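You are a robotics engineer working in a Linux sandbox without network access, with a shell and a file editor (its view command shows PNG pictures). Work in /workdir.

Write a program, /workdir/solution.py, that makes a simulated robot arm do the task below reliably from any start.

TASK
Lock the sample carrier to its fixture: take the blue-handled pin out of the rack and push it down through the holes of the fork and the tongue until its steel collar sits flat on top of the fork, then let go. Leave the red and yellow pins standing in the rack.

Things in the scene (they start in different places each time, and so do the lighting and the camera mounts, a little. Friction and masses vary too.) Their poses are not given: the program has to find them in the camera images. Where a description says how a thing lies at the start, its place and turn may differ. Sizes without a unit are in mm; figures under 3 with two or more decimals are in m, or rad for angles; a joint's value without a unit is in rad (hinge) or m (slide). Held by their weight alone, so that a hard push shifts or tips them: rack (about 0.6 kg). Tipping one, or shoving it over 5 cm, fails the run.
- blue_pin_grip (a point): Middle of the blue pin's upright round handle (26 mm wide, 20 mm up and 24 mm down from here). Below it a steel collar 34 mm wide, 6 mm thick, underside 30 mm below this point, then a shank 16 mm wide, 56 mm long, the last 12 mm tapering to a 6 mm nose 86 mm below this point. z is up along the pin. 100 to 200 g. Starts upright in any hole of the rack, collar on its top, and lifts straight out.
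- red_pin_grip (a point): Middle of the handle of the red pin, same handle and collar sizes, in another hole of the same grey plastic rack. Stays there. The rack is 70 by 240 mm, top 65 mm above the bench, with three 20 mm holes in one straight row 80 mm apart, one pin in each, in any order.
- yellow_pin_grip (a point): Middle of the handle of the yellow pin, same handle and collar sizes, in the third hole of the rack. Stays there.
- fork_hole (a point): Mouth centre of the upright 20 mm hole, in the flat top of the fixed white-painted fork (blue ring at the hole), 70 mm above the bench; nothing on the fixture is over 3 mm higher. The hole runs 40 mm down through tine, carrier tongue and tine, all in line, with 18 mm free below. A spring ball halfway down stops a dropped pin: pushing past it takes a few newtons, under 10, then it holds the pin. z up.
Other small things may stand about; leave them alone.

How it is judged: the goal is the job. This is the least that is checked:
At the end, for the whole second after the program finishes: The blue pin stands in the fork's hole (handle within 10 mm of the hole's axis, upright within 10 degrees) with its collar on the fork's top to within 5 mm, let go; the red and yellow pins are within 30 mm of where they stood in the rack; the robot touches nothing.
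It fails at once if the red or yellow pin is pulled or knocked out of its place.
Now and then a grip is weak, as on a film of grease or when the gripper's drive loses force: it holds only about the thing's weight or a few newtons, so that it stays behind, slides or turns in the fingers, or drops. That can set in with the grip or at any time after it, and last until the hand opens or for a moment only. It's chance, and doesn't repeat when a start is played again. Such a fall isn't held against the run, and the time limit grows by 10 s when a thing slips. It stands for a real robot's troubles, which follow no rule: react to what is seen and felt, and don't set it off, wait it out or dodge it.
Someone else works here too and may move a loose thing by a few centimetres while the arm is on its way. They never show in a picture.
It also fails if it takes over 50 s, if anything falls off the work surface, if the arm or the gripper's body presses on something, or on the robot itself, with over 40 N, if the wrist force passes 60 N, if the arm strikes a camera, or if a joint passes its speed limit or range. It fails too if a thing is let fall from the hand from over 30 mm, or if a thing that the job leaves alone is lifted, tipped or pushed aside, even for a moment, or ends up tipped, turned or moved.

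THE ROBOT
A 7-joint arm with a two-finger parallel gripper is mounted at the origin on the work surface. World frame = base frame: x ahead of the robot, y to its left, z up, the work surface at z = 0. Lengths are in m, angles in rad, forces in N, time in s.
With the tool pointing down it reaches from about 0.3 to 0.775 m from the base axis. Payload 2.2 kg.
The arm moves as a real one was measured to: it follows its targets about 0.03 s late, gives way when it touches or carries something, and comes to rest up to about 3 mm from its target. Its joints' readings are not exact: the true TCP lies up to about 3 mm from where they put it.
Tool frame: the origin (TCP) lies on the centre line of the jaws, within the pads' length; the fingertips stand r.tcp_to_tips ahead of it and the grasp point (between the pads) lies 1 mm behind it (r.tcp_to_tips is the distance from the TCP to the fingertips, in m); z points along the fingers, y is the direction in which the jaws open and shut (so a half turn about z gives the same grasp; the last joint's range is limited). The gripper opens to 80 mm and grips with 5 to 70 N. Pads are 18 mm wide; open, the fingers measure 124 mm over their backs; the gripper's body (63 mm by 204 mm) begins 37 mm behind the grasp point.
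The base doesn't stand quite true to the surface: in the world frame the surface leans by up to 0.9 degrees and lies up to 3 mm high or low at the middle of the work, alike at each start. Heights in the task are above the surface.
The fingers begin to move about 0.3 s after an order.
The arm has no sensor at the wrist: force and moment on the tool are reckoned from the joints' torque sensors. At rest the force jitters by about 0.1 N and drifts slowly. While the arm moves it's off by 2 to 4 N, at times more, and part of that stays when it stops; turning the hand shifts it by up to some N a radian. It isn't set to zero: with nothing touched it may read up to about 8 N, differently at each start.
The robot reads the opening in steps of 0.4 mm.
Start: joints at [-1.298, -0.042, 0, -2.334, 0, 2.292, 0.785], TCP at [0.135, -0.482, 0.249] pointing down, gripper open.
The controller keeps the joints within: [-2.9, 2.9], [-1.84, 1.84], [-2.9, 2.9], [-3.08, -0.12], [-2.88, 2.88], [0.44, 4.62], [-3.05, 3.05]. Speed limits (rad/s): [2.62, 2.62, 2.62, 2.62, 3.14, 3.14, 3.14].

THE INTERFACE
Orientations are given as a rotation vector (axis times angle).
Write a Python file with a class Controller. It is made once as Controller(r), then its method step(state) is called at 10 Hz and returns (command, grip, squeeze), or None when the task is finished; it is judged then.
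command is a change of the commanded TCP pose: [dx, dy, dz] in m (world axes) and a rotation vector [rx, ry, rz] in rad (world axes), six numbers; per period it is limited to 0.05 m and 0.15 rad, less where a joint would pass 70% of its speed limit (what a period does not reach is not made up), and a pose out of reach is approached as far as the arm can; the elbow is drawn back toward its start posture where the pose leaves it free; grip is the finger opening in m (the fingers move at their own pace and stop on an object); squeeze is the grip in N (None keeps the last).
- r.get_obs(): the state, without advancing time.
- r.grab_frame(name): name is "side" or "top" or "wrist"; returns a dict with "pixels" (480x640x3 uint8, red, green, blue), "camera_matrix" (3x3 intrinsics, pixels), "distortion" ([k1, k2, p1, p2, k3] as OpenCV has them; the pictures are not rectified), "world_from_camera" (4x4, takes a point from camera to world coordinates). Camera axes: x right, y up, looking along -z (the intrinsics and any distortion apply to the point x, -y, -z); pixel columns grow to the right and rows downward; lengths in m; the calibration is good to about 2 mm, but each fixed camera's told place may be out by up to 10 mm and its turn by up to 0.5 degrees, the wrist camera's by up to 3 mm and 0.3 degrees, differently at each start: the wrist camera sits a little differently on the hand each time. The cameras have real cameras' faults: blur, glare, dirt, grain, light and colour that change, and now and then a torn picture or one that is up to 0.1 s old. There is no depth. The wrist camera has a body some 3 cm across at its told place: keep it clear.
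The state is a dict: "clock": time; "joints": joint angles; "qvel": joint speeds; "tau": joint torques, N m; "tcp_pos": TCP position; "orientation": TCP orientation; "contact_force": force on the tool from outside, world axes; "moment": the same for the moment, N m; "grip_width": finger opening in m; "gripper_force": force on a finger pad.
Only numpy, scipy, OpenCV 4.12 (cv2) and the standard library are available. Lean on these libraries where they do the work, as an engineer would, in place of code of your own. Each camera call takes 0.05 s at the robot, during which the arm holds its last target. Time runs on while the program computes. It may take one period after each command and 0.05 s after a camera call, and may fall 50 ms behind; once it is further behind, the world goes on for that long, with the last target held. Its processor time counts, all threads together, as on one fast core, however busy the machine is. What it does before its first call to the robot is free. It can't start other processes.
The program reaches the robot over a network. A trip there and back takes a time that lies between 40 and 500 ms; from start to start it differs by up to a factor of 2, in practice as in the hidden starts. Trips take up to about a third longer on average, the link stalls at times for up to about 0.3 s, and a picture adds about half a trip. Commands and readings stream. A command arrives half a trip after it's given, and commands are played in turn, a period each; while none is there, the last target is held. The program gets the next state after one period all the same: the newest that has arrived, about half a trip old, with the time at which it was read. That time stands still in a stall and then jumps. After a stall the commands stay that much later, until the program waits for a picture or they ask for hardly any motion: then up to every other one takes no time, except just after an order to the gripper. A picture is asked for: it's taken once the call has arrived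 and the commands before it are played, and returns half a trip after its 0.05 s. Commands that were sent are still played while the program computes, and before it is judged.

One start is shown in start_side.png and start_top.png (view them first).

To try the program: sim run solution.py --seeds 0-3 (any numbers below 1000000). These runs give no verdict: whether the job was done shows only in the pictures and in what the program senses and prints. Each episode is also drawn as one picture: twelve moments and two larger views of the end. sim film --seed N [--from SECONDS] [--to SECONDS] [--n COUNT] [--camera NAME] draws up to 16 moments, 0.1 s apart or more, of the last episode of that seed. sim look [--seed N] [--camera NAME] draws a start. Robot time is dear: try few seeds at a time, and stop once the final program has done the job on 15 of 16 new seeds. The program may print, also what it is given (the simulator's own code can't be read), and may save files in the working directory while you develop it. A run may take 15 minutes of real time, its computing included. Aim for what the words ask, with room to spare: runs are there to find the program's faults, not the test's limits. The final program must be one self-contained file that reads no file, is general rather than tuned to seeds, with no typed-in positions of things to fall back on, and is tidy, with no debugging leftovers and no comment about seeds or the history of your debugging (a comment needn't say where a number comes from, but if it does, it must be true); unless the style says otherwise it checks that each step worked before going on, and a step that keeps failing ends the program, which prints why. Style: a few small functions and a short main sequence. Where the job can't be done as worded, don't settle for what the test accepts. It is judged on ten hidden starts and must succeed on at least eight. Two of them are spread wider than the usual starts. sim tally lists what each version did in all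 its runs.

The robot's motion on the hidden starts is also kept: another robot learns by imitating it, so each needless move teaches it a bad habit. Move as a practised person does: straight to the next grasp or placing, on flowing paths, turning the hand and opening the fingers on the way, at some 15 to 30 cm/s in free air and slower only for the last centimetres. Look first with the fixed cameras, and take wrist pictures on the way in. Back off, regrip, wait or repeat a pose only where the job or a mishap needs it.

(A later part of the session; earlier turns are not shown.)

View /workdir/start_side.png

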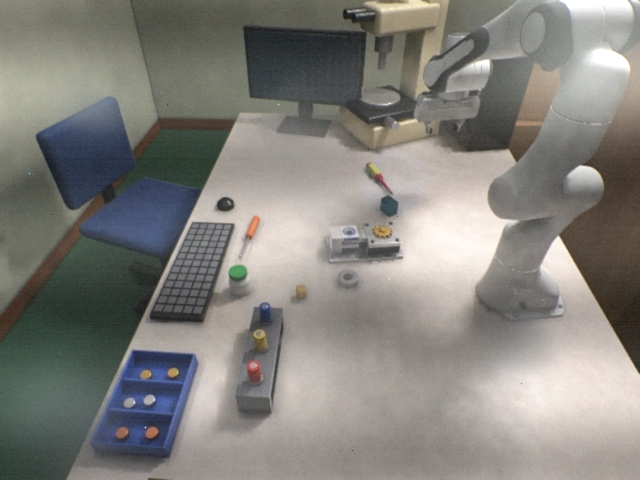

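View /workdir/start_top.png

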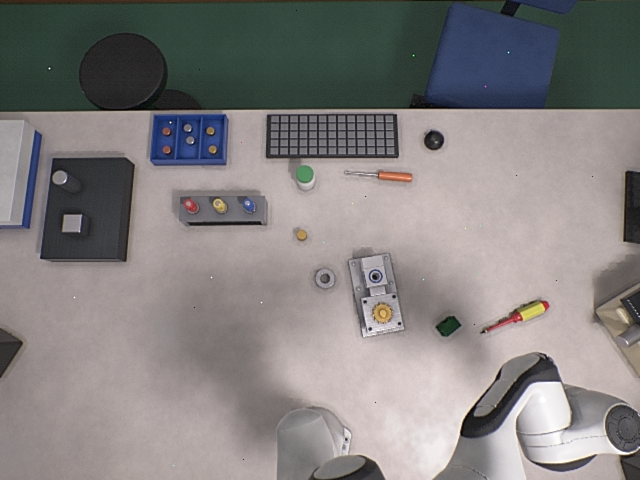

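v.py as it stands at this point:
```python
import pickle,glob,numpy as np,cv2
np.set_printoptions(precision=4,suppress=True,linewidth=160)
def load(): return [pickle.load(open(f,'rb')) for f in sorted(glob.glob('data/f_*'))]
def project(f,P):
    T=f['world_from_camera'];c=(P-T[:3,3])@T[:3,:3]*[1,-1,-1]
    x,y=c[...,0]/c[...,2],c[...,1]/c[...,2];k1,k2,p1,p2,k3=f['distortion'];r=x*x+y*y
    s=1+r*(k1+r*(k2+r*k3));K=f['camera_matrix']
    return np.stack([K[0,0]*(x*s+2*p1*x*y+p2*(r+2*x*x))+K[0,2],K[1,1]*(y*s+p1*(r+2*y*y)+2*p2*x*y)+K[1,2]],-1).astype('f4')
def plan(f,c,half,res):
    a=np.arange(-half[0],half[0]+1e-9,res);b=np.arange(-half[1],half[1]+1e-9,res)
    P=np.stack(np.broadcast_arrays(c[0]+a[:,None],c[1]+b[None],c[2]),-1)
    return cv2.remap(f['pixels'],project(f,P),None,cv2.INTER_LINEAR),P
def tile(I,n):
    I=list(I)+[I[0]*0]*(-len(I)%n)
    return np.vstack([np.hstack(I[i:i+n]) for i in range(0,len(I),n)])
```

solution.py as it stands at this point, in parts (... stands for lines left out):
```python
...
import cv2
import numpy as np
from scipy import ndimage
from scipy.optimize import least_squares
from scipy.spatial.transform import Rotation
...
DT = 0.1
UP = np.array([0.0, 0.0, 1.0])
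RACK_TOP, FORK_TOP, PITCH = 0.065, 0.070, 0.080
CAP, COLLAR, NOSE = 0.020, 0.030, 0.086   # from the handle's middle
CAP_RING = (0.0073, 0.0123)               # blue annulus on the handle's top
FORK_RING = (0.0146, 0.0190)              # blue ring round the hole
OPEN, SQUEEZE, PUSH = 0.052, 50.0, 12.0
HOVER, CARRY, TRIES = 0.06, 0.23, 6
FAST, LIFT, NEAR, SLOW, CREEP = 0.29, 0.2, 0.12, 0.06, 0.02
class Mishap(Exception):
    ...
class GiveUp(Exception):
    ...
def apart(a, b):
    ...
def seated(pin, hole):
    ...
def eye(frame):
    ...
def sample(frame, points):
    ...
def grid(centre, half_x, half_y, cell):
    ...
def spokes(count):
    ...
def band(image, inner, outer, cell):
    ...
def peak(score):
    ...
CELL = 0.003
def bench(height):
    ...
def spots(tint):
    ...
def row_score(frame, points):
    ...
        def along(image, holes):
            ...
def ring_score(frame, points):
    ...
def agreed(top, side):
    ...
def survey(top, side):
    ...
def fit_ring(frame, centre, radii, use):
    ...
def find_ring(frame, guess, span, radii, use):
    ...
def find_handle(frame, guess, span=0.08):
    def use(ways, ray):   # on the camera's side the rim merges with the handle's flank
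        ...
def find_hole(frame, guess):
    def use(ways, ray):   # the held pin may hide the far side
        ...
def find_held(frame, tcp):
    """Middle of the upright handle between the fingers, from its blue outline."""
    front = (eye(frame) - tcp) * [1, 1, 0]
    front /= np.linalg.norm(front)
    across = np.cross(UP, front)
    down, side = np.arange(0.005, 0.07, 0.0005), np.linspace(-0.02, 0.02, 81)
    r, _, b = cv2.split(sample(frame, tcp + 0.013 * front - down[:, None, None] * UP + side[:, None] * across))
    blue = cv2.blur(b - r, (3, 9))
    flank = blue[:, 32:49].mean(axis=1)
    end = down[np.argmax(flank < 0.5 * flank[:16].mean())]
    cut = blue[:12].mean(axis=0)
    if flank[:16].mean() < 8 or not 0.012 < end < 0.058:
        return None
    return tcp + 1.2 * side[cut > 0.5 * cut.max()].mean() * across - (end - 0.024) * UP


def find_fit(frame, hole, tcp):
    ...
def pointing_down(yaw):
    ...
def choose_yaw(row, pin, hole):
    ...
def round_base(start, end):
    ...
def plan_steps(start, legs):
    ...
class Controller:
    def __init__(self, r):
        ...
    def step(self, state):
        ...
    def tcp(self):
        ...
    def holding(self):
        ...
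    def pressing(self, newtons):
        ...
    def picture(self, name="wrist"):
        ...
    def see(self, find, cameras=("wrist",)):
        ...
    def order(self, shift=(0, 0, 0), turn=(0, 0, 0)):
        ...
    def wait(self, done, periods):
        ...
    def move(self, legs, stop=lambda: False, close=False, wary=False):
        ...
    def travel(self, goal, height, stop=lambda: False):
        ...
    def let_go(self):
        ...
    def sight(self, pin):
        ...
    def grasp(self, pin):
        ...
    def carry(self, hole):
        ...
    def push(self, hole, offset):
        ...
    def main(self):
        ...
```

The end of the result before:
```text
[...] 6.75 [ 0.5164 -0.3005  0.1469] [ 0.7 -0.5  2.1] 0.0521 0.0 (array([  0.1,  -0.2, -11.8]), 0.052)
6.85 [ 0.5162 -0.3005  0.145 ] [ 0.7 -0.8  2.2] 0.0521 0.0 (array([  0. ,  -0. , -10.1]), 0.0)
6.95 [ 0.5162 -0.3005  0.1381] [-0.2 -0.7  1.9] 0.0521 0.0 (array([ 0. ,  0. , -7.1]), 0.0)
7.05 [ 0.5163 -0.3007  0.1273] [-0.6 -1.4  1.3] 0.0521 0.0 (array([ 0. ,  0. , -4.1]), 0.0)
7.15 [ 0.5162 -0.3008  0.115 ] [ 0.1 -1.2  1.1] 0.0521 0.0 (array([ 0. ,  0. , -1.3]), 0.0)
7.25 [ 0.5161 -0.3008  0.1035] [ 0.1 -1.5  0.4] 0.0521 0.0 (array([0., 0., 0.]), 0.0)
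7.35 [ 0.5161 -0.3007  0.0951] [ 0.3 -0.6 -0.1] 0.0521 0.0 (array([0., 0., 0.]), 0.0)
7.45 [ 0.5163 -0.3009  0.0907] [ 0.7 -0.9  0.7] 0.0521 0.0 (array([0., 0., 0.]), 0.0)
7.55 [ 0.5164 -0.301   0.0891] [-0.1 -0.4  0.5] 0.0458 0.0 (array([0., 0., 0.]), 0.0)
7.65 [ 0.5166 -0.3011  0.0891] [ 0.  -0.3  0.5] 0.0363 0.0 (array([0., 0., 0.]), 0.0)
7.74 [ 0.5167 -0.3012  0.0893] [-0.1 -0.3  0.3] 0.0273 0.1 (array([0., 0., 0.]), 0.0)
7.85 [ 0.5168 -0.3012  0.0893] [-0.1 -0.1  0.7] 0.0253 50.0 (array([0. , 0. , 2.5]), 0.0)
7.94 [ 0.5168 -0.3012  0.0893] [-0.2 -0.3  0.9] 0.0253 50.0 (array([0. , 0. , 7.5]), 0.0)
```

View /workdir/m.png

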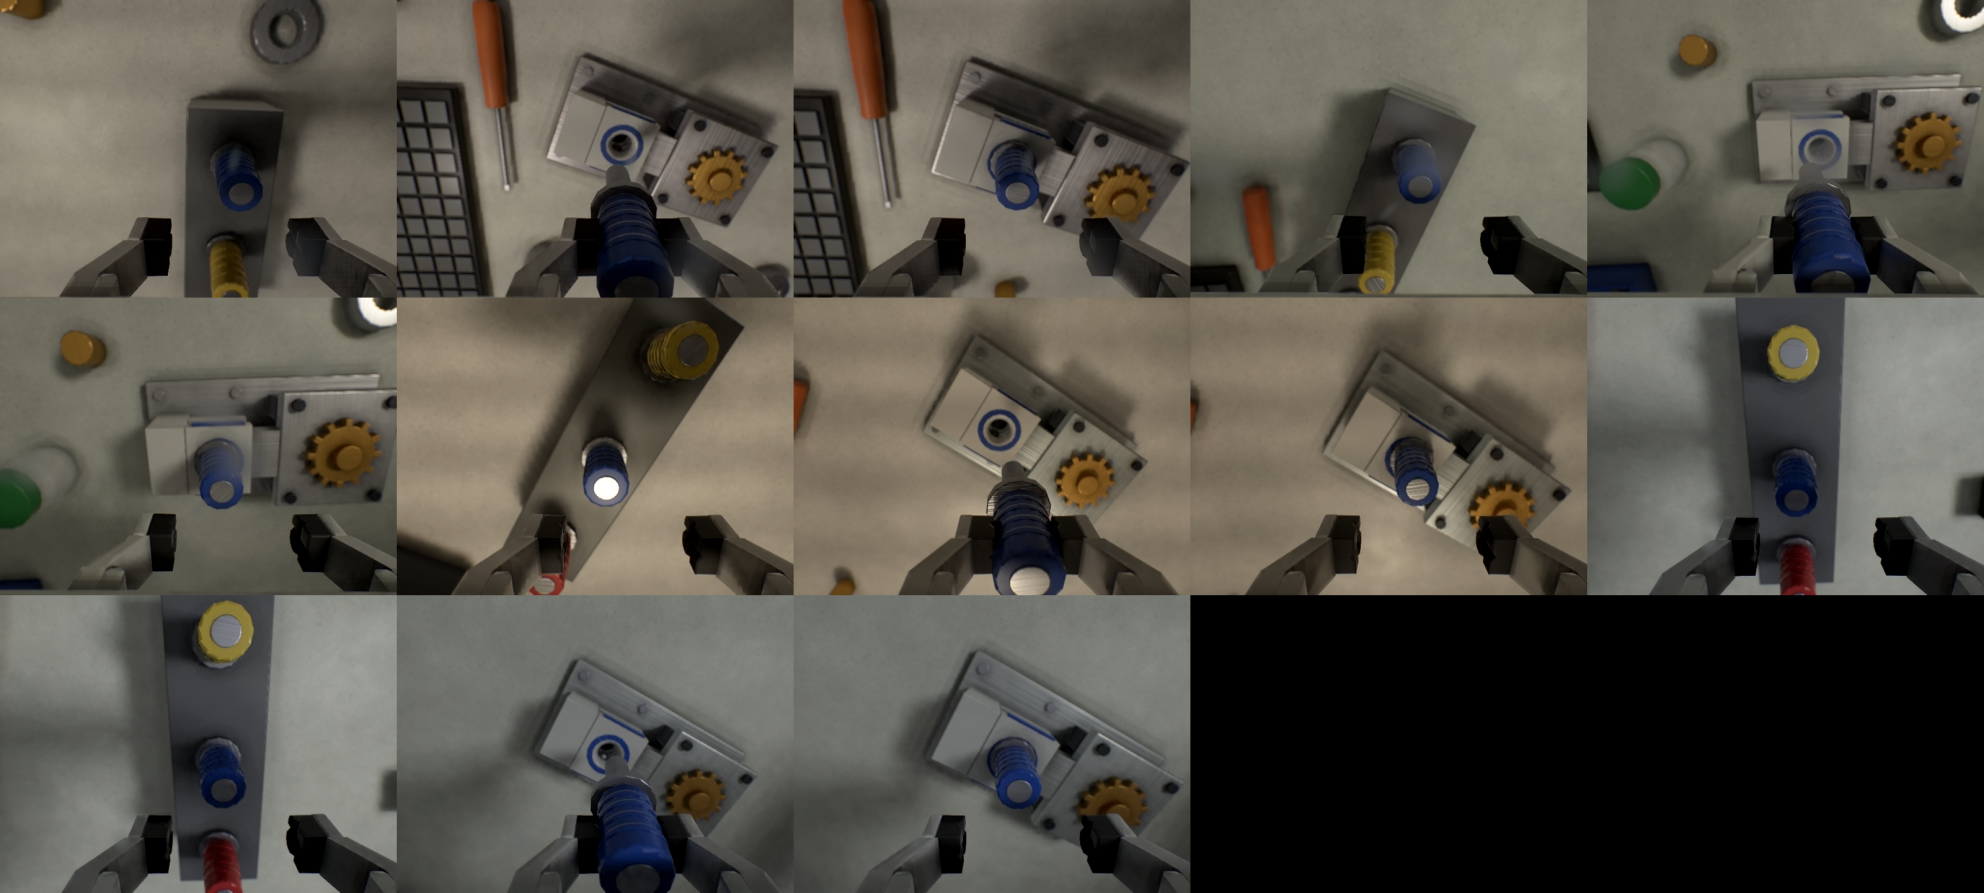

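```bash
cd /workdir; cat > solution.py <<'E'
"""Take the blue pin from the rack and push it home through the fork.

The fixed cameras give rough places. One wrist picture on the way in fixes the
pin, another the hole and the pin's place in the hand. The push ends on force,
and a last picture checks that the collar is down.
"""
import cv2
import numpy as np
from scipy import ndimage
from scipy.optimize import least_squares
from scipy.spatial.transform import Rotation

cv2.setNumThreads(1)

DT = 0.1
UP = np.array([0.0, 0.0, 1.0])
RACK_TOP, FORK_TOP, PITCH = 0.065, 0.070, 0.080
CAP, COLLAR, NOSE = 0.020, 0.030, 0.086   # from the handle's middle: its top, collar's underside, tip
CAP_RING = (0.0073, 0.0123)               # radii of the blue annulus on the handle's top
FORK_RING = (0.0146, 0.0190)              # radii of the blue ring round the hole
CELL = 0.003                              # resolution of the fixed cameras' bench maps
HOVER = 0.06                              # TCP above the handle's middle for a wrist picture
CARRY = 0.23                              # TCP height at which the nose clears the other pins
FAST, LIFT, NEAR, SLOW, CREEP = 0.29, 0.20, 0.12, 0.06, 0.02
OPEN, SQUEEZE, PUSH = 0.052, 50.0, 14.0
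ROUNDS = 6


class Mishap(Exception):
    """A step did not work, but can be tried again."""


class GiveUp(Exception):
    """The job cannot go on."""


def apart(a, b):
    return np.linalg.norm((a - b)[:2])


# ---------------------------------------------------------------- pictures

def rectified(frame):
    return dict(frame, pixels=cv2.undistort(frame["pixels"], frame["camera_matrix"], frame["distortion"]))


def eye(frame):
    return frame["world_from_camera"][:3, 3]


def sample(frame, points):
    """Red, green and blue seen at a 2-D array of world points."""
    local = (points - eye(frame)) @ frame["world_from_camera"][:3, :3] * [1, -1, -1]
    pixels = cv2.perspectiveTransform(np.float32(local[..., :2] / local[..., 2:]), frame["camera_matrix"])
    colours = cv2.remap(frame["pixels"], pixels, None, cv2.INTER_LINEAR, borderMode=cv2.BORDER_REPLICATE)
    return cv2.split(np.float32(colours))


def grid(centre, half_x, half_y, cell):
    x, y = np.arange(-half_x, half_x, cell), np.arange(-half_y, half_y, cell)
    return centre + np.stack(np.broadcast_arrays(x[:, None], y, 0.0), axis=-1)


def spokes(count):
    angle = np.linspace(0, 2 * np.pi, count, endpoint=False)
    return np.c_[np.cos(angle), np.sin(angle), np.zeros(count)]


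def band(image, inner, outer, cell=CELL):
    """Mean of the image over an annulus round every cell."""
    n = int(outer / cell) + 1
    radius = np.hypot(*np.mgrid[-n:n + 1, -n:n + 1])
    kernel = np.clip(radius - inner / cell + 0.5, 0, 1) * np.clip(outer / cell - radius + 0.5, 0, 1)
    return cv2.filter2D(image, -1, np.float32(kernel / kernel.sum()))


def peak(score):
    return np.unravel_index(score.argmax(), score.shape)


# ---------------------------------------------------------------- fixed cameras

def bench(height):
    """Points at one height over the bench, and which of them the arm reaches."""
    points = grid(np.array([0.48, 0.0, height]), 0.36, 0.62, CELL)
    radius = np.hypot(points[..., 0], points[..., 1])
    return points, (radius > 0.28) & (radius < 0.80)


def spots(tint):
    """How far each cell stands out from everything 40 mm around it."""
    tint = cv2.GaussianBlur(tint, (0, 0), 0.006 / CELL)
    rim = cv2.circle(np.zeros((29, 29), np.uint8), (14, 14), round(0.04 / CELL), 1)
    return np.maximum(tint - np.maximum(cv2.dilate(tint, rim), np.median(tint[::4, ::4])), 0)


def row_score(frame, points):
    """Evidence for a blue handle in a row with a red and a yellow one, and the row's direction."""
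    r, g, b = sample(frame, points)
    blue = spots(b - (r + g) / 2)
    red, yellow = (cv2.dilate(spots(tint), None) for tint in (r - g, g - b))
    score, heading, ways = np.zeros_like(blue), np.zeros_like(points), spokes(120)

    def along(image, cell, holes):
        return ndimage.map_coordinates(image, (cell + ways[:, :2] * holes * PITCH / CELL).T, order=1)

    for cell in zip(*np.nonzero((blue > 5) & (blue == cv2.dilate(blue, np.ones((9, 9)))))):
        pair = np.max([along(red, cell, i) * along(yellow, cell, j) for i, j in ((1, 2), (2, 1), (1, -1))], axis=0)
        score[cell], heading[cell] = np.cbrt(blue[cell] * pair.max()), ways[pair.argmax()]
    return score, heading


def ring_score(frame, points):
    """Evidence for a blue ring and a dark hole in a white face."""
    r, g, b = sample(frame, points)
    tint = b - (r + g) / 2
    blue = band(tint, *FORK_RING) - np.maximum(band(tint, -1, 0.009), band(tint, 0.022, 0.04))
    dark = band(r, 0.021, 0.025) - np.maximum(band(r, -1, 0.009), band(r, *FORK_RING))
    return np.sqrt(np.maximum(blue, 0) * np.maximum(dark, 0))


def agreed(top, side):
    """Combine two cameras' scores, allowing for their calibration errors."""
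    return top * (cv2.dilate(side, np.ones((15, 15))) + 5)


def survey(top, side):
    """Rough place of the blue handle, direction of the rack's row and rough place of the hole; or None."""
    points, reach = bench(RACK_TOP + COLLAR + 0.005)
    rows, heading = row_score(top, points)
    rows = agreed(rows, row_score(side, points)[0]) * reach
    pin = np.r_[points[peak(rows)][:2], RACK_TOP + COLLAR]
    points, reach = bench(FORK_TOP)
    reach &= np.linalg.norm(points - pin, axis=-1) > 0.07
    rings = agreed(ring_score(top, points), ring_score(side, points)) * reach
    if min(rows.max(), rings.max()) < 120:
        return None
    return pin, heading[peak(rows)], points[peak(rings)]


# ---------------------------------------------------------------- wrist camera

def fit_ring(frame, centre, radii, arcs):
    """Fit a level blue annulus to its edges; its apparent size gives the depth.

    arcs bounds, for each edge, the cosine between a spoke and the camera's line of sight.
    Returns the centre and the share of edge points that agree with it.
    """
    ways, offsets = spokes(60), np.linspace(-0.003, 0.003, 61)
    for _ in range(3):
        away = ways @ (centre - eye(frame)) / apart(centre, eye(frame))
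        rows, edges = [], []
        for radius, sign, (low, high) in zip(radii, (1, -1), arcs):
            used = ways[(away > low) & (away < high)]
            r, _, b = sample(frame, centre + used[:, None] * (radius + offsets)[:, None])
            slope = sign * ndimage.gaussian_filter1d(b - r, 5, order=1, mode="nearest")
            rows.append(np.c_[used[:, :2], np.full((len(used), 2), (radius, sign))])
            edges.append(offsets[slope.argmax(axis=1)])
        design, found = np.vstack(rows), np.hstack(edges)
        fit = least_squares(lambda x: design @ x - found, np.zeros(4), lambda x: design,
                            loss="cauchy", f_scale=3e-4, x_scale=[1, 1, 60, 1])
        dx, dy, growth, _ = fit.x
        centre = eye(frame) + (centre + [dx, dy, 0] - eye(frame)) / (1 + growth)
    return centre, np.mean(abs(fit.fun) < 6e-4)


def find_ring(frame, guess, span, radii, arcs):
    """Centre of the blue annulus within span of the guess, or None."""
    cell, (inner, outer) = 0.001, radii
    points = grid(guess, span, span, cell)
    r, _, b = sample(frame, points)
    tint = (b - r) / (b + r + 20)
    ring = band(tint, inner, outer, cell)
    score = np.minimum(ring - band(tint, inner - 0.005, inner - 0.001, cell),
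                       2 * (ring - band(tint, outer + 0.001, outer + 0.005, cell)))
    centre, share = fit_ring(frame, points[peak(score)], radii, arcs)
    return centre if share > 0.65 and abs(centre[2] - guess[2]) < 0.025 else None


def find_handle(frame, guess):
    """Middle of the standing blue handle, or None. The near rim merges with the flank and is left out."""
    cap = find_ring(frame, guess + CAP * UP, 0.08, CAP_RING, [(-2, 2), (-0.1, 2)])
    return None if cap is None else cap - CAP * UP


def find_held(frame, tcp):
    """Offset of the held handle's middle from the TCP, from its blue sides and lower end; or None."""
    front = (eye(frame) - tcp) * [1, 1, 0] / apart(eye(frame), tcp)
    across = np.cross(UP, front)
    down, side = np.arange(0.005, 0.07, 0.0005), np.linspace(-0.02, 0.02, 81)
    r, _, b = sample(frame, tcp + 0.013 * front - down[:, None, None] * UP + side[:, None] * across)
    flank = ndimage.uniform_filter1d((b - r)[:, 32:49].mean(axis=1), 9)
    blue = flank[:16].mean()
    end = down[np.argmax(flank < 0.5 * blue)]
    if blue < 8 or not 0.012 < end < 0.058:
        return None
    slope = ndimage.gaussian_filter1d((b - r)[:12].mean(axis=0), 2, order=1, mode="nearest")
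    return (side[slope.argmax()] + side[slope.argmin()]) / 2 * across - (end - 0.023) * UP


def find_hole_and_held(frame, guess, tcp):
    """The hole and the held pin's offset, or None. The pin may hide the ring's far side."""
    hole, offset = find_ring(frame, guess, 0.055, FORK_RING, [(-2, 0.8)] * 2), find_held(frame, tcp)
    return None if hole is None or offset is None else (hole, offset)


def seated(pin, hole):
    """Whether the collar is down; the pictures put a seated pin about 2 mm low."""
    return apart(pin, hole) < 0.008 and -0.007 < pin[2] - hole[2] - COLLAR < 0.002


# ---------------------------------------------------------------- paths

def choose_attitude(row, pin, hole):
    """Pointing down with the jaws across the rack's row, as far as the last joint allows at both places."""
    bearing = max(np.arctan2(p[1], p[0]) for p in (pin, hole))
    yaw = np.arctan2(row[1], row[0]) % np.pi - np.pi
    return Rotation.from_euler("xz", [np.pi, max(yaw, bearing - 1.8)])


def round_base(start, end):
    """A leg that keeps a long move away from the robot's own base, if one is needed."""
    line = np.linspace(start, end, 30)
    radius = np.hypot(line[:, 0], line[:, 1])
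    k = radius.argmin()
    if radius[k] > 0.34 or not 3 < k < 26:
        return []
    return [(line[k] * [0.36 / radius[k], 0.36 / radius[k], 1], FAST)]


def plan_steps(start, legs):
    """Per-period steps along (point, speed) legs, smoothed to round the corners and ease the ends."""
    points = np.array([start] + [point for point, _ in legs])
    lengths = np.linalg.norm(np.diff(points, axis=0), axis=1)
    times = np.r_[0, np.cumsum(lengths / [speed for _, speed in legs])]
    ticks = np.arange(0, times[-1] + 1.01 * DT, DT)
    steps = np.diff([np.interp(ticks, times, axis) for axis in points.T])
    return np.array([np.convolve(axis, np.array([1, 2, 2, 2, 1]) / 8) for axis in steps]).T


class Controller:
    def __init__(self, r):
        self.r = r
        self.state = r.get_obs()
        self.stale = False        # the link has stalled and the state is the last one again
        self.grip = OPEN
        self.aim = self.tcp       # where the last move would have put the TCP with nothing in the way
        self.attitude = None
        self.script = self.main()

    def step(self, state):
        self.stale = state["clock"] == self.state["clock"]
        self.state = state
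        try:
            return next(self.script, None)
        except GiveUp as reason:
            print("Stopped:", reason)
            return None

    # ---- senses

    @property
    def tcp(self):
        return np.array(self.state["tcp_pos"])

    def holding(self):
        return self.grip == 0 and 0.021 < self.state["grip_width"] < 0.030

    def pressing(self, newtons):
        """A test for an upward force of this much more than there is now."""
        zero = self.state["contact_force"][2]
        return lambda: self.state["contact_force"][2] - zero > newtons

    def see(self, find, cameras=("wrist",)):
        """What find() makes of fresh pictures, with a second chance for a spoilt one; else None."""
        for _ in range(2):
            frames = [self.r.grab_frame(name) for name in cameras]
            self.state = self.r.get_obs()
            found = find(*map(rectified, frames))
            if found is not None:
                return found
        return None

    # ---- moves

    def order(self, shift=(0, 0, 0), turn=(0, 0, 0)):
        self.aim = self.aim + shift
        return np.r_[shift, turn], self.grip, SQUEEZE

    def wait(self, done, periods):
        for _ in range(periods):
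            if done():
                break
            yield self.order()

    def move(self, legs, stop=lambda: False, close=False, wary=False):
        """Follow the legs, turning the hand on the way; returns the step at which stop() struck, or None."""
        self.aim = self.tcp
        steps = plan_steps(self.tcp, legs)
        turn = (self.attitude * Rotation.from_rotvec(self.state["orientation"]).inv()).as_rotvec()
        shares = np.linalg.norm(steps, axis=1)
        for k, shift in enumerate(steps):
            if wary and k:                        # never push on without a fresh force reading
                yield from self.wait(lambda: not self.stale, 10)
            if stop():
                return shift
            if close and k >= len(steps) - 4:     # the fingers start late, so order them early
                self.grip = 0.0
            yield self.order(shift, turn * shares[k] / shares.sum())
        return None

    def travel(self, goal, height, stop=lambda: False):
        """Go up, across at no less than the height and down to the goal; brake gently on stop()."""
        start, over = np.r_[self.tcp[:2], max(height, self.tcp[2])], np.r_[goal[:2], height]
        legs = [(start, LIFT)] + round_base(start, over) + [(over, FAST), (goal, NEAR)]
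        shift = yield from self.move(legs, stop)
        if shift is not None:
            yield from (self.order(shift * share) for share in (0.6, 0.3, 0.1))

    def let_go(self):
        """Open the fingers, taking back any push meanwhile so that the hand does not dive."""
        if self.grip == OPEN:
            return
        self.grip = OPEN
        for share in (1 / 3, 1 / 2, 1):
            yield self.order(max(self.tcp[2] - self.aim[2], 0) * share * UP)
        yield from self.wait(lambda: self.state["grip_width"] > 0.030, 15)

    # ---- steps of the job

    def sight(self, pin):
        """Come over the pin's rough place and find it exactly, looking from higher up if it has moved."""
        hover = HOVER
        for _ in range(4):
            height = max(hover, 0.10) if apart(pin, self.tcp) > 0.06 else hover
            yield from self.travel(pin + hover * UP, pin[2] + height)
            found = self.see(lambda frame: find_handle(frame, pin))
            if found is None and hover > HOVER:
                break
            if found is not None and hover == HOVER and apart(found, self.tcp) < 0.035:
                return found
            pin, hover = (pin, 0.14) if found is None else (found, HOVER)
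        raise GiveUp("the blue pin is not standing where it should be")

    def grasp(self, pin):
        blocked = yield from self.move([(pin + 0.04 * UP, NEAR), (pin, NEAR)], self.pressing(10), close=True)
        if blocked is not None:
            raise Mishap("the fingers met something on the way down")
        yield from self.wait(lambda: self.state["gripper_force"] > 4, 15)
        if not self.holding():
            raise Mishap("the fingers did not close on the handle")

    def carry(self, hole):
        """Lift the pin out and bring it over the hole; returns the hole and the pin's offset in the hand."""
        source = self.tcp
        for gap in (0.035, 0.08):
            goal = hole + (NOSE + gap) * UP
            height = CARRY if apart(goal, self.tcp) > 0.03 else goal[2]
            yield from self.travel(goal, height, lambda: not self.holding())
            found = self.holding() and self.see(lambda frame: find_hole_and_held(frame, hole, self.tcp))
            if found:
                return found
            if not self.holding():
                if min(apart(self.tcp, source), apart(self.tcp, hole)) > 0.06:
                    raise GiveUp("the pin fell on the way, and a lying pin cannot be picked up")
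                raise Mishap("the pin slipped out of the fingers")
        raise GiveUp("cannot see the hole and the held pin")

    def push(self, hole, offset):
        """Push until the collar stops the pin, even if the fingers slide down to it; returns the pin's place."""
        mouth, seat = hole - offset + NOSE * UP, hole - offset + COLLAR * UP
        legs = [(mouth + 0.012 * UP, NEAR), (seat + 0.007 * UP, SLOW), (np.r_[seat[:2], hole[2]], CREEP)]
        pressing = self.pressing(PUSH)
        yield from self.move([leg for leg in legs if leg[0][2] < self.tcp[2]],
                             lambda: pressing() or not self.holding(), wary=True)
        if not self.holding():
            raise Mishap("the pin slipped out of the fingers")
        if self.tcp[2] > mouth[2] - 0.015:
            raise Mishap("the pin did not enter the hole")
        return np.r_[hole[:2], max(self.tcp[2] + offset[2], hole[2] + COLLAR)]

    def main(self):
        scene = self.see(survey, ("top", "side"))
        if scene is None:
            raise GiveUp("cannot see the rack and the fork")
        pin, row, hole = scene
        self.attitude = choose_attitude(row, pin, hole)
        for _ in range(ROUNDS):       # the first round does the job, the next finds it done
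            try:
                if not self.holding():
                    yield from self.let_go()
                    pin = yield from self.sight(pin)
                    if seated(pin, hole):
                        return
                    yield from self.grasp(pin)
                offset = np.zeros(3)
                if apart(pin, hole) > 0.03:
                    hole, offset = yield from self.carry(hole)
                else:
                    hole = np.r_[pin[:2], hole[2]]
                pin = yield from self.push(hole, offset)
                yield from self.let_go()
            except Mishap as reason:
                print("Trying again:", reason)
                if not self.holding() and apart(self.tcp, hole) < 0.06:
                    pin = hole + (COLLAR + 0.015) * UP
        raise GiveUp("the pin is still not home")
E
cat > t6.py <<'E'
from v import *
import solution as S,time
sh=[];_f=S.fit_ring
def f2(*a):
    o=_f(*a);sh.append(o[1]);return o
S.fit_ring=f2
rng=np.random.default_rng(0)
def two(m,P):
    i=S.peak(m);a=m[i];m=m*(np.linalg.norm(P-P[i],axis=2)>.05);return round(float(a)),round(float(m.max()))
for fn in sorted(glob.glob('data/r_*')):
  log,pics=pickle.load(open(fn,'rb'))
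  t=time.process_time();top,side=S.rectified(pics[0][1]),S.rectified(pics[1][1]);pin,row,hole=S.survey(top,side);t=time.process_time()-t
  P,re=S.bench(.1);a=two(S.agreed(S.row_score(top,P)[0],S.row_score(side,P)[0])*re,P)
  Q,re=S.bench(.07);re&=np.linalg.norm(Q-pin,axis=2)>.07;b=two(S.agreed(S.ring_score(top,Q),S.ring_score(side,Q))*re,Q)
  sh.clear();f=S.rectified(pics[2][1]);p=S.find_handle(f,pin);s1=sh[-1]
  e=[S.find_handle(f,p+d) for d in ([.05,0,0],[0,.05,0],[0,0,.015],[0,0,-.015])];e=[-1 if x is None else round(float(np.linalg.norm(x-p)*1e3),1) for x in e]
  out=''
  H=[x for x in pics if x[0]=='wrist' and .022<x[2]['grip_width']<.03 and x[2]['tcp_pos'][2]>.15]
  if H:
    h,o=S.find_hole_and_held(S.rectified(H[0][1]),hole,H[0][2]['tcp_pos']);s2=sh[-1]
    q=S.find_handle(S.rectified(pics[-1][1]),h+[0,0,.03]);out=f'{s2:.2f} {(o*1e3).round(1)} {sh[-1]:.2f} {((q-h)*1e3).round(1)}'
  print(fn[-10:-4],f'{t:.2f}',a,b,f'{s1:.2f}',e,out)
E
python3 t6.py
```

```text
149977 0.07 (2139, 0) (1019, 146) 1.00 [0.1, 0.1, 0.1, 0.1] 0.96 [-0.5 -0.1 -0.5] 0.99 [-0.5 -1.2 27.6]
427412 0.07 (4281, 0) (975, 60) 0.91 [0.3, 0.3, 0.1, -1] 0.97 [-4.1 -1.9 -1. ] 0.98 [-2.3  0.1 27.1]
591688 0.06 (4752, 19) (1741, 109) 0.99 [0.0, 0.0, 0.0, 0.0] 1.00 [1.7 0.6 1. ] 0.98 [-0.3 -1.2 28.4]
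067761 0.07 (3451, 4) (609, 79) 0.96 [0.1, 0.1, 0.2, 0.1] 0.89 [-0.4 -0.2 -1. ] 0.99 [-1.2 -0.9 28.9]
496693 0.06 (2383, 7) (159, 52) 0.98 [0.1, 0.1, 0.0, 0.1] 1.00 [-1.5 -1.   0.5] 0.98 [-1.6 -0.8 28. ]
459938 0.06 (4506, 22) (714, 65) 0.98 [0.1, 0.1, 0.1, 0.1] 0.95 [-1.7 -1.1 -0.5] 0.98 [-0.7 -1.2 28.6]
404131 0.07 (3881, 19) (991, 67) 1.00 [0.2, 0.2, 0.1, 0.1] 0.99 [-0.7 -0.3  2.5] 0.97 [-0.6 -0.6 28.1]
725301 0.07 (2448, 3) (1423, 83) 0.96 [0.1, 0.1, 0.0, 0.1] 1.00 [0.6 0.4 0.5] 0.98 [-1.4 -1.9 27.6]
736483 0.07 (2108, 0) (750, 47) 0.99 [0.0, 0.0, 0.0, 0.0] 0.98 [ 2.2  1.1 -0.5] 0.98 [-0.3 -0.5 28. ]
540146 0.07 (289, 0) (1406, 107) 0.97 [0.0, 0.0, 0.1, 0.2] 0.83 [0.6 0.5 1.5] 0.96 [-1.3 -0.7 26.7]
469065 0.07 (2521, 19) (974, 66) 1.00 [0.1, 0.1, 0.0, 0.0] 0.99 [-0.7 -0.3 -1. ] 0.99 [-1.8 -1.2 29.3]
379651 0.07 (295, 2) (562, 79) 0.99 [0.1, 0.1, 0.2, 0.1] 1.00 [-2.9 -1.5  1. ] 0.97 [-1.6 -0.3 27.6]
677024 0.07 (1586, 11) (1937, 141) 0.99 [0.1, 0.1, 0.2, 0.2] 0.97 [-0.2 -0.1  2. ] 0.99 [-1.2 -1.5 27.9]
329773 0.07 (2033, 11) (1350, 50) 1.00 [0.1, 0.1, 0.0, 0.0] 0.94 [-1.4 -0.4  1.5] 0.96 [-0.7 -0.4 27.9]
448495 0.07 (1312, 0) (968, 73) 1.00 [0.1, 0.1, 0.0, 0.1] 
538463 0.07 (296, 0) (1069, 80) 0.97 [0.0, 0.0, 0.0, 0.2] 1.00 [2.3 1.  1.5] 0.97 [-2.1 -0.9 28. ]
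549862 0.07 (1842, 26) (1572, 92) 0.96 [0.0, 0.0, 0.0, 0.0] 0.87 [-0.  -0.   1.5] 0.99 [ 0.2 -1.  27.4]
559872 0.07 (3678, 0) (753, 99) 1.00 [0.1, 0.1, -1, -1] 1.00 [-3.2 -2.4  2.5] 0.97 [-2.5 -0.2 27.7]
560102 0.07 (1240, 0) (1299, 83) 1.00 [0.1, 0.1, 0.0, 0.1] 0.98 [0.7 0.3 1.5] 0.99 [-1.4 -0.7 27.5]
560542 0.07 (304, 63) (1201, 88) 0.99 [0.1, 0.1, 0.1, 0.1] 0.94 [-0.5 -0.2  0.5] 0.96 [-0.5 -1.5 27.9]
554116 0.07 (1270, 21) (1535, 61) 0.96 [0.2, 0.2, 0.2, 0.0] 0.93 [-0.4 -0.3 -1. ] 0.98 [-1.  -1.3 27.7]
559681 0.07 (2205, 3) (1124, 92) 0.98 [0.1, 0.1, 0.1, 0.1] 1.00 [0.2 0.1 4. ] 1.00 [-0.8 -0.6 27.9]
892810 0.07 (1904, 4) (2154, 154) 0.95 [0.2, 0.2, 0.0, 0.2] 0.94 [-2.5 -3.5  0. ] 0.95 [-1.3 -1.4 27.3]
510305 0.07 (2459, 0) (345, 71) 0.96 [0.0, 0.0, 0.1, 0.1] 0.88 [-0.2 -0.2 -0.5] 0.98 [-2.1 -1.1 27.4]
141801 0.07 (1724, 0) (1514, 432) 0.99 [0.0, 0.0, 0.0, 0.1] 1.00 [1.9 1.2 1. ] 0.96 [-1.2 -1.  27.9]
658367 0.07 (2134, 0) (673, 66) 0.96 [0.1, 0.1, 0.1, 0.0] 1.00 [-0.6 -0.5  3.5] 0.99 [-1.9 -0.8 27.7]
902977 0.07 (5258, 0) (444, 39) 0.98 [0.1, 0.1, 0.1, 0.0] 1.00 [-0. -0.  1.] 0.99 [-0.6 -0.9 28.2]
765320 0.07 (1720, 0) (1666, 66) 0.98 [0.0, 0.0, 0.1, 0.0] 0.91 [-1.4 -0.4  3. ] 0.98 [-1.1 -1.  27.1]
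044941 0.07 (1348, 17) (811, 110) 0.99 [0.1, 0.1, 0.0, 0.1] 1.00 [-0.7 -0.7  1.5] 0.97 [-2.9 -0.3 27.6]
512174 0.06 (2386, 0) (668, 50) 0.99 [0.0, 0.0, 0.1, 0.0] 0.98 [-0.5 -0.1  1. ] 1.00 [-0.7 -1.  28.7]
368952 0.06 (251, 2) (540, 83) 0.96 [0.0, 0.0, 0.0, 0.0] 0.94 [-0.5 -0.1  0.5] 0.98 [-1.2 -0.1 28.3]
457308 0.06 (3005, 10) (1164, 53) 0.98 [0.0, 0.0, 0.1, 0.2] 0.91 [-2.5 -0.3  3. ] 0.99 [ 1.4 -0.5 27.6]
```

```bash
cd /workdir; cat > t7.py <<'E'
from v import *
import solution as S
from scipy import ndimage as N
UP=S.UP;O=[];W=[]
for fn in sorted(glob.glob('data/r_*')):
  log,pics=pickle.load(open(fn,'rb'))
  H=[x for x in pics if x[0]=='wrist' and .022<x[2]['grip_width']<.03 and x[2]['tcp_pos'][2]>.15]
  if '141801' in fn or '496693' in fn:
    top,side=S.rectified(pics[0][1]),S.rectified(pics[1][1]);Q,re=S.bench(.07)
    a,b=S.ring_score(top,Q),S.ring_score(side,Q);G=lambda x:cv2.cvtColor(np.clip(x*6,0,255).astype('u1'),8)
    W+=[cv2.merge(S.sample(top,Q)[::-1]).astype('u1'),G(a),cv2.merge(S.sample(side,Q)[::-1]).astype('u1'),G(b)]
  if not H: continue
  f=S.rectified(H[0][1]);tcp=H[0][2]['tcp_pos']
  front=(S.eye(f)-tcp)*[1,1,0];front/=np.linalg.norm(front);ac=np.cross(UP,front)
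  down,side=np.arange(-.015,.03,.00025),np.linspace(-.02,.02,161)
  r,g,b=S.sample(f,tcp+.013*front-down[:,None,None]*UP+side[:,None]*ac);x=b-r
  out=[]
  for lo,hi in ((-.012,-.004),(-.004,.004),(.005,.011)):
    c=x[(down>lo)&(down<hi)].mean(0);s=N.gaussian_filter1d(c,3,order=1,mode='nearest')
    out+=[((side[s.argmax()]+side[s.argmin()])/2*1e3).round(1),((side[s.argmin()]-side[s.argmax()])*1e3).round(1),(side[c>.5*np.percentile(c,75)].mean()*1e3).round(1)]
  print(fn[-10:-4],np.array(out))
  O.append(np.hstack([np.clip(cv2.merge([b,g,r])*1.5,0,255).astype('u1'),cv2.cvtColor(np.clip(x/np.percentile(x,95)*220,0,255).astype('u1'),8)]))
A=tile(O,5);B=tile(W,4);cv2.imwrite('m.png',np.vstack([A,B[:,:A.shape[1]]]))
E
python3 t7.py
```

View /workdir/m.png

```text
149977 [-1.  21.  -0.7  0.4 20.2 -0.4  1.6 25.2 -0.6]
427412 [-3.5 26.5 -1.4 -3.8 27.  -1.6 -4.4 27.3 -1.4]
591688 [ 1.1 21.2  1.4  1.6 21.8  1.4  1.9 21.8  1.2]
067761 [-3.1 27.2 -0.1 -3.9 29.8 -0.6 -0.4 21.8 -0.6]
496693 [-0.8 22.  -0.7 -1.3 23.5 -0.2  0.  28.5 -0.7]
459938 [-1.7 21.5 -2.  -5.2 28.  -2.  -5.8 27.5 -2.1]
404131 [-2.  19.  -2.1 -2.1 18.8 -1.8 -0.9 20.8 -1.5]
725301 [-0.  21.5  0.5 -2.4 26.2  0.7  0.5 21.5  0.9]
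736483 [ 0.2 22.  -1.  -0.1 21.2 -0.7  2.5 25.  -0.5]
540146 [ -1.6  21.2  -1.5 -15.6  -6.2  -1.6   0.8  25.   -1.4]
469065 [ 0.9 22.2  1.1 -2.4 28.8  1.1 -0.5 32.5  0.4]
379651 [ -1.1  22.2  -0.9  -2.2  23.   -1.5 -16.9  -2.7  -1.5]
677024 [-0.5 21.5 -0.6 -0.3 21.5 -0.5 -0.  20.5 -0.2]
329773 [-2.  21.5 -1.9 -1.6 21.8 -1.9 -1.4 20.2 -1.4]
538463 [ 1.9 21.2  1.9  2.3 21.5  2.3  2.5 21.   2.4]
549862 [-0.1 21.8 -0.6 -0.1 21.8 -0.6 -0.1 20.2 -0.5]
559872 [-0.5 18.5  1.1  1.2 20.5  0.1 -4.2 30.5  0.5]
560102 [ 0.9 21.8  0.5  1.1 21.2  0.6  1.  20.5  0.6]
560542 [-1.  21.5 -1.1 -0.4 22.8 -0.9 -0.4 21.8 -0.5]
554116 [-1.1 21.8 -1.4 -0.9 21.8 -1.4 -0.4 22.2 -1.7]
559681 [-0.1 17.8 -0.3 -1.9 23.2 -0.   2.  24.  -0.6]
892810 [-0.9 21.8 -0.4 -2.1 24.8 -0.4 -4.4 29.2  0.1]
510305 [-0.8 22.5 -0.1 -0.6 22.8 -0.2 -0.3 21.5 -0.1]
141801 [ 1.2 20.5  1.2  2.  21.   1.6  2.1 21.8  1.1]
658367 [ 1.1 22.2  1.5 -0.1 24.8  1.6 -0.6 24.8  1.6]
902977 [-0.1 22.2 -0.3  0.  23.  -1.  -0.2 20.  -0.2]
765320 [-1.7 20.5 -1.  -1.6 20.2 -0.9 -1.5 20.5 -0.6]
044941 [ 0.5 21.5  0.5  0.4 21.2  0.7 -1.  24.5  0.7]
512174 [ 0.4 19.7  0.2  0.5 20.5 -0.8  1.6 24.2 -0.5]
368952 [-0.6 22.2 -0.6 -0.6 22.2 -0.7 -0.5 21.  -0.6]
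457308 [-3.  20.  -3.5 -2.8 21.  -3.7 -2.5 20.  -3.2]
```

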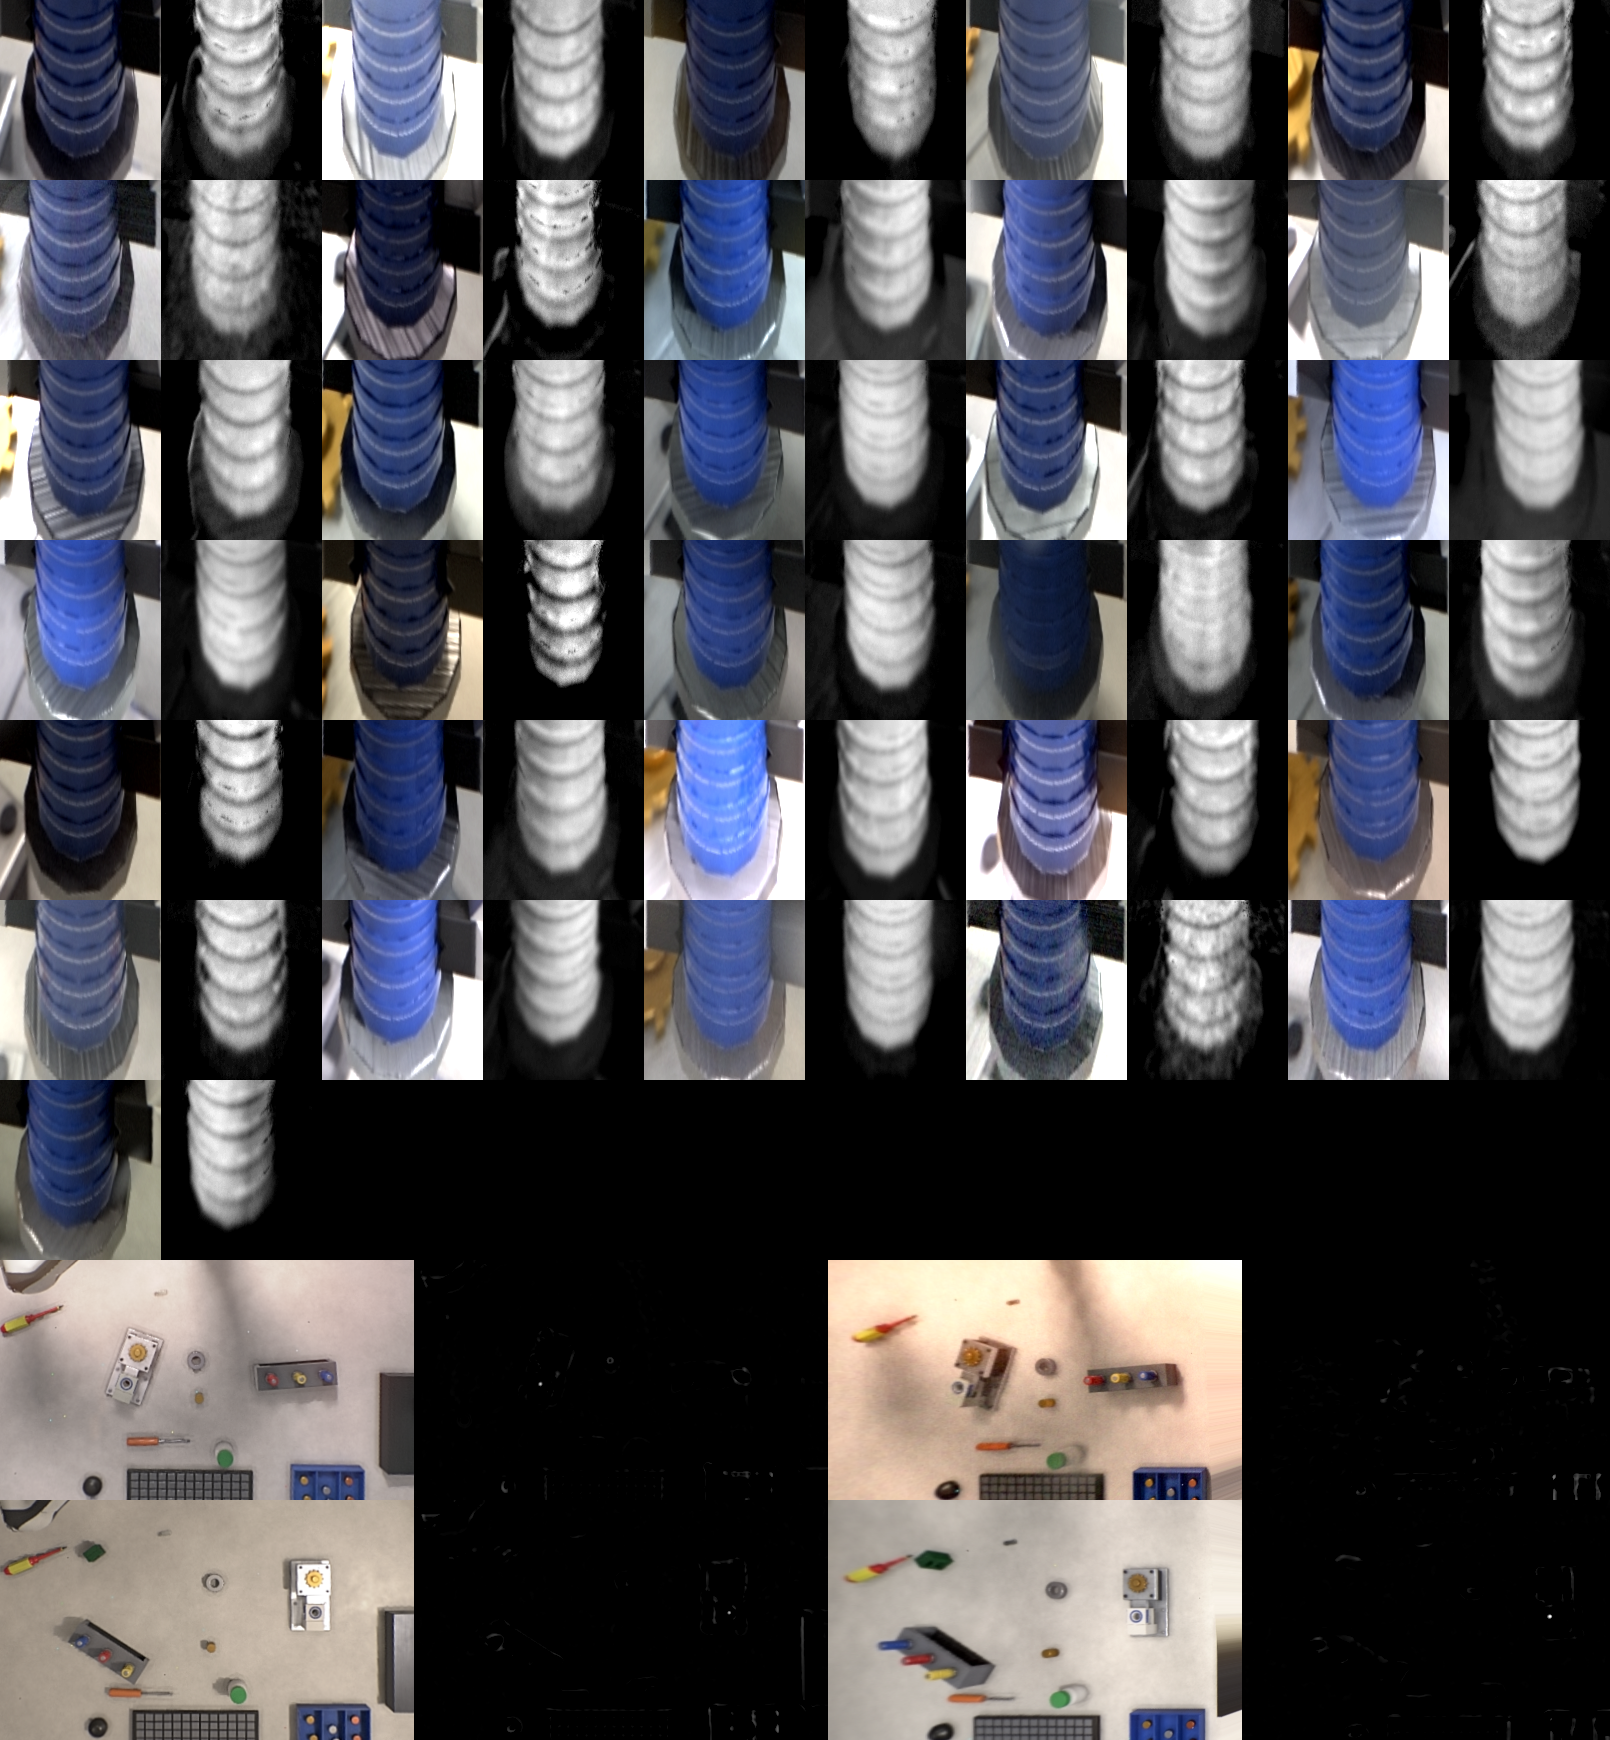

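```bash
cd /workdir; python3 - <<'E'
s=open('solution.py').read()
a=s.index('    slope = ndimage.gaussian_filter1d((b - r)[:12]');b=s.index('def find_hole_and_held')
s=s[:a]+'''    cut = (b - r)[:12].mean(axis=0)
    middle = side[cut > 0.5 * np.percentile(cut, 75)].mean()
    return 1.2 * middle * across - (end - 0.023) * UP     # the axis is 1.2 times as far off as the flank


'''+s[b:]
s=s.replace("from its blue sides and lower end","from its blue outline")
s=s.replace('''    cap = find_ring(frame, guess + CAP * UP, 0.08, CAP_RING, [(-2, 2), (-0.1, 2)])
    return None if cap is None else cap - CAP * UP
''','''    for rise in (0, 0.012, -0.012):
        cap = find_ring(frame, guess + (CAP + rise) * UP, 0.08, CAP_RING, [(-2, 2), (-0.1, 2)])
        if cap is not None:
            return cap - CAP * UP
    return None
''')
s=s.replace("rings.max()) < 120","rings.max()) < 80")
s=s.replace('''                else:
                    hole = np.r_[pin[:2], hole[2]]
''','')
open('solution.py','w').write(s)
E
python3 t6.py | cut -c1-6,11-
cat >> tail.py <<'E'
    def sight(s, pin):
        p = yield from super().sight(pin); print('  pin', round(s.state['clock'],1), p, p - pin); s.last = p; return p
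    def push(s, hole, offset):
        print('  hole', hole, offset); s.h = hole
        p = yield from super().push(hole, offset); print('  push', round(s.state['clock'],1), s.tcp + offset - hole); return p
_seated = seated
def seated(pin, hole):
    if apart(pin, hole) < .05: print('  end', pin - hole, _seated(pin, hole))
    return _seated(pin, hole)
E
cat > inj.py <<'E'
_survey, _fh, _n = survey, find_hole_and_held, [0, 0]
def survey(a, b):
    p, r, h = _survey(a, b); return p + [0.03, 0.045, 0], r, h
def find_hole_and_held(*a):
    h, o = _fh(*a); _n[0] += 1
    return (h + [0.016, 0, 0] if _n[0] == 1 else h), o
_D = Controller
class Controller(_D):
    def pressing(s, n):
        f = super().pressing(n)
        if n == PUSH: _n[1] += 1
        if n == PUSH and _n[1] == 2: return lambda: f() or s.tcp[2] < s.h[2] + 0.066
        return f
E
cat solution.py tail.py inj.py > devi.py; sim run devi.py --seeds 0-1
```

```text
1499778 (2139, 0) (1019, 146) 1.00 [0.1, 0.1, 0.1, 0.1] 0.96 [-0.6 -0.2 -0.5] 0.99 [-0.5 -1.2 27.6]
4274127 (4281, 0) (975, 60) 0.91 [0.3, 0.3, 0.1, 0.3] 0.97 [-1.4 -0.6 -1. ] 0.98 [-2.3  0.1 27.1]
5916887 (4752, 19) (1741, 109) 0.99 [0.0, 0.0, 0.0, 0.0] 1.00 [1.4 0.5 1. ] 0.98 [-0.3 -1.2 28.4]
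0677616 (3451, 4) (609, 79) 0.96 [0.1, 0.1, 0.2, 0.1] 0.89 [-0.8 -0.4 -1. ] 0.99 [-1.2 -0.9 28.9]
4966937 (2383, 7) (159, 52) 0.98 [0.1, 0.1, 0.0, 0.1] 1.00 [-0.8 -0.5  0.5] 0.98 [-1.6 -0.8 28. ]
4599387 (4506, 22) (714, 65) 0.98 [0.1, 0.1, 0.1, 0.1] 0.95 [-2.  -1.3 -0.5] 0.98 [-0.7 -1.2 28.6]
4041316 (3881, 19) (991, 67) 1.00 [0.2, 0.2, 0.1, 0.1] 0.99 [-1.7 -0.6  2.5] 0.97 [-0.6 -0.6 28.1]
7253017 (2448, 3) (1423, 83) 0.96 [0.1, 0.1, 0.0, 0.1] 1.00 [0.8 0.5 0.5] 0.98 [-1.4 -1.9 27.6]
7364836 (2108, 0) (750, 47) 0.99 [0.0, 0.0, 0.0, 0.0] 0.98 [-0.5 -0.3 -0.5] 0.98 [-0.3 -0.5 28. ]
5401466 (289, 0) (1406, 107) 0.97 [0.0, 0.0, 0.1, 0.2] 0.83 [-1.1 -1.   1.5] 0.96 [-1.3 -0.7 26.7]
4690656 (2521, 19) (974, 66) 1.00 [0.1, 0.1, 0.0, 0.0] 0.99 [ 0.5  0.2 -1. ] 0.99 [-1.8 -1.2 29.3]
3796517 (295, 2) (562, 79) 0.99 [0.1, 0.1, 0.2, 0.1] 1.00 [-1.6 -0.8  1. ] 0.97 [-1.6 -0.3 27.6]
6770247 (1586, 11) (1937, 141) 0.99 [0.1, 0.1, 0.2, 0.2] 0.97 [-0.3 -0.1  2. ] 0.99 [-1.2 -1.5 27.9]
3297736 (2033, 11) (1350, 50) 1.00 [0.1, 0.1, 0.0, 0.0] 0.94 [-1.4 -0.4  1.5] 0.96 [-0.7 -0.4 27.9]
4484957 (1312, 0) (968, 73) 1.00 [0.1, 0.1, 0.0, 0.1] 
5384636 (296, 0) (1069, 80) 0.97 [0.0, 0.0, 0.0, 0.2] 1.00 [2.5 1.1 1.5] 0.97 [-2.1 -0.9 28. ]
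5498626 (1842, 26) (1572, 92) 0.96 [0.0, 0.0, 0.0, 0.0] 0.87 [-0.6 -0.2  1.5] 0.99 [ 0.2 -1.  27.4]
5598726 (3678, 0) (753, 99) 1.00 [0.1, 0.1, 0.2, 0.1] 1.00 [0.5 0.4 2.5] 0.97 [-2.5 -0.2 27.7]
5601026 (1240, 0) (1299, 83) 1.00 [0.1, 0.1, 0.0, 0.1] 0.98 [0.8 0.3 1.5] 0.99 [-1.4 -0.7 27.5]
5605427 (304, 63) (1201, 88) 0.99 [0.1, 0.1, 0.1, 0.1] 0.94 [-0.5 -0.2  0.5] 0.96 [-0.5 -1.5 27.9]
5541167 (1270, 21) (1535, 61) 0.96 [0.2, 0.2, 0.2, 0.0] 0.93 [-1.8 -1.5 -1. ] 0.98 [-1.  -1.3 27.7]
5596816 (2205, 3) (1124, 92) 0.98 [0.1, 0.1, 0.1, 0.1] 1.00 [-0.6 -0.1  4. ] 1.00 [-0.8 -0.6 27.9]
8928107 (1904, 4) (2154, 154) 0.95 [0.2, 0.2, 0.0, 0.2] 0.94 [0. 0. 0.] 0.95 [-1.3 -1.4 27.3]
5103057 (2459, 0) (345, 71) 0.96 [0.0, 0.0, 0.1, 0.1] 0.88 [-0.2 -0.2 -0.5] 0.98 [-2.1 -1.1 27.4]
1418017 (1724, 0) (1514, 432) 0.99 [0.0, 0.0, 0.0, 0.1] 1.00 [1.  0.6 1. ] 0.96 [-1.2 -1.  27.9]
6583677 (2134, 0) (673, 66) 0.96 [0.1, 0.1, 0.1, 0.0] 1.00 [1.5 1.4 3.5] 0.99 [-1.9 -0.8 27.7]
9029777 (5258, 0) (444, 39) 0.98 [0.1, 0.1, 0.1, 0.0] 1.00 [-0.3 -0.1  1. ] 0.99 [-0.6 -0.9 28.2]
7653207 (1720, 0) (1666, 66) 0.98 [0.0, 0.0, 0.1, 0.0] 0.91 [-0.9 -0.2  3. ] 0.98 [-1.1 -1.  27.1]
0449417 (1348, 17) (811, 110) 0.99 [0.1, 0.1, 0.0, 0.1] 1.00 [0.7 0.6 1.5] 0.97 [-2.9 -0.3 27.6]
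5121747 (2386, 0) (668, 50) 0.99 [0.0, 0.0, 0.1, 0.0] 0.98 [-0.6 -0.2  1. ] 1.00 [-0.7 -1.  28.7]
3689526 (251, 2) (540, 83) 0.96 [0.0, 0.0, 0.0, 0.0] 0.94 [-0.6 -0.2  0.5] 0.98 [-1.2 -0.1 28.3]
4573087 (3005, 10) (1164, 53) 0.98 [0.0, 0.0, 0.1, 0.2] 0.91 [-3.9 -0.5  3. ] 0.99 [ 1.4 -0.5 27.6]
seed 0: ran (19.18 s, 0.07 s of it while the program computed)
  peaks (forces smoothed over 0.04 s; joint_speed as a share of its limit): {'wrist_N': 32.92, 'joint_speed': 0.38}
  printed:
    /workdir/data/r_1799214634081570028.pkl
      pin 5.4 [0.5599 0.305  0.0961] [-0.0401 -0.038   0.0011]
      hole [ 0.521  -0.2737  0.0648] [-0.0013 -0.0007  0.    ]
    Trying again: the pin did not enter the hole
      hole [ 0.5045 -0.2736  0.0646] [-0.0011 -0.0005 -0.0005]
      push 13.0 [-0.0002  0.0004  0.0633]
    Stopped: the blue pin is not standing where it should be
seed 1: ran (14.03 s, 0.07 s of it while the program computed)
  peaks (forces smoothed over 0.04 s; joint_speed as a share of its limit): {'wrist_N': 21.29, 'joint_speed': 0.26}
  printed:
    /workdir/data/r_1799214634013315436.pkl
      pin 4.2 [ 0.618  -0.1761  0.0907] [-0.012  -0.0571 -0.0043]
      hole [0.6099 0.2363 0.0712] [0.0017 0.0006 0.002 ]
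    Trying again: the pin did not enter the hole
      hole [0.593  0.2368 0.0691] [0.0017 0.0006 0.0035]
      push 11.2 [ 0.0002 -0.0004  0.0665]
      pin 12.7 [0.5937 0.2346 0.0993] [ 0.0007 -0.0022 -0.0363]
      end [ 0.0007 -0.0022  0.0302] True
seed 0 drawn, picture: /workdir/pics/film_49_0.png
seed 1 drawn, picture: /workdir/pics/film_49_1.png
2 run
```

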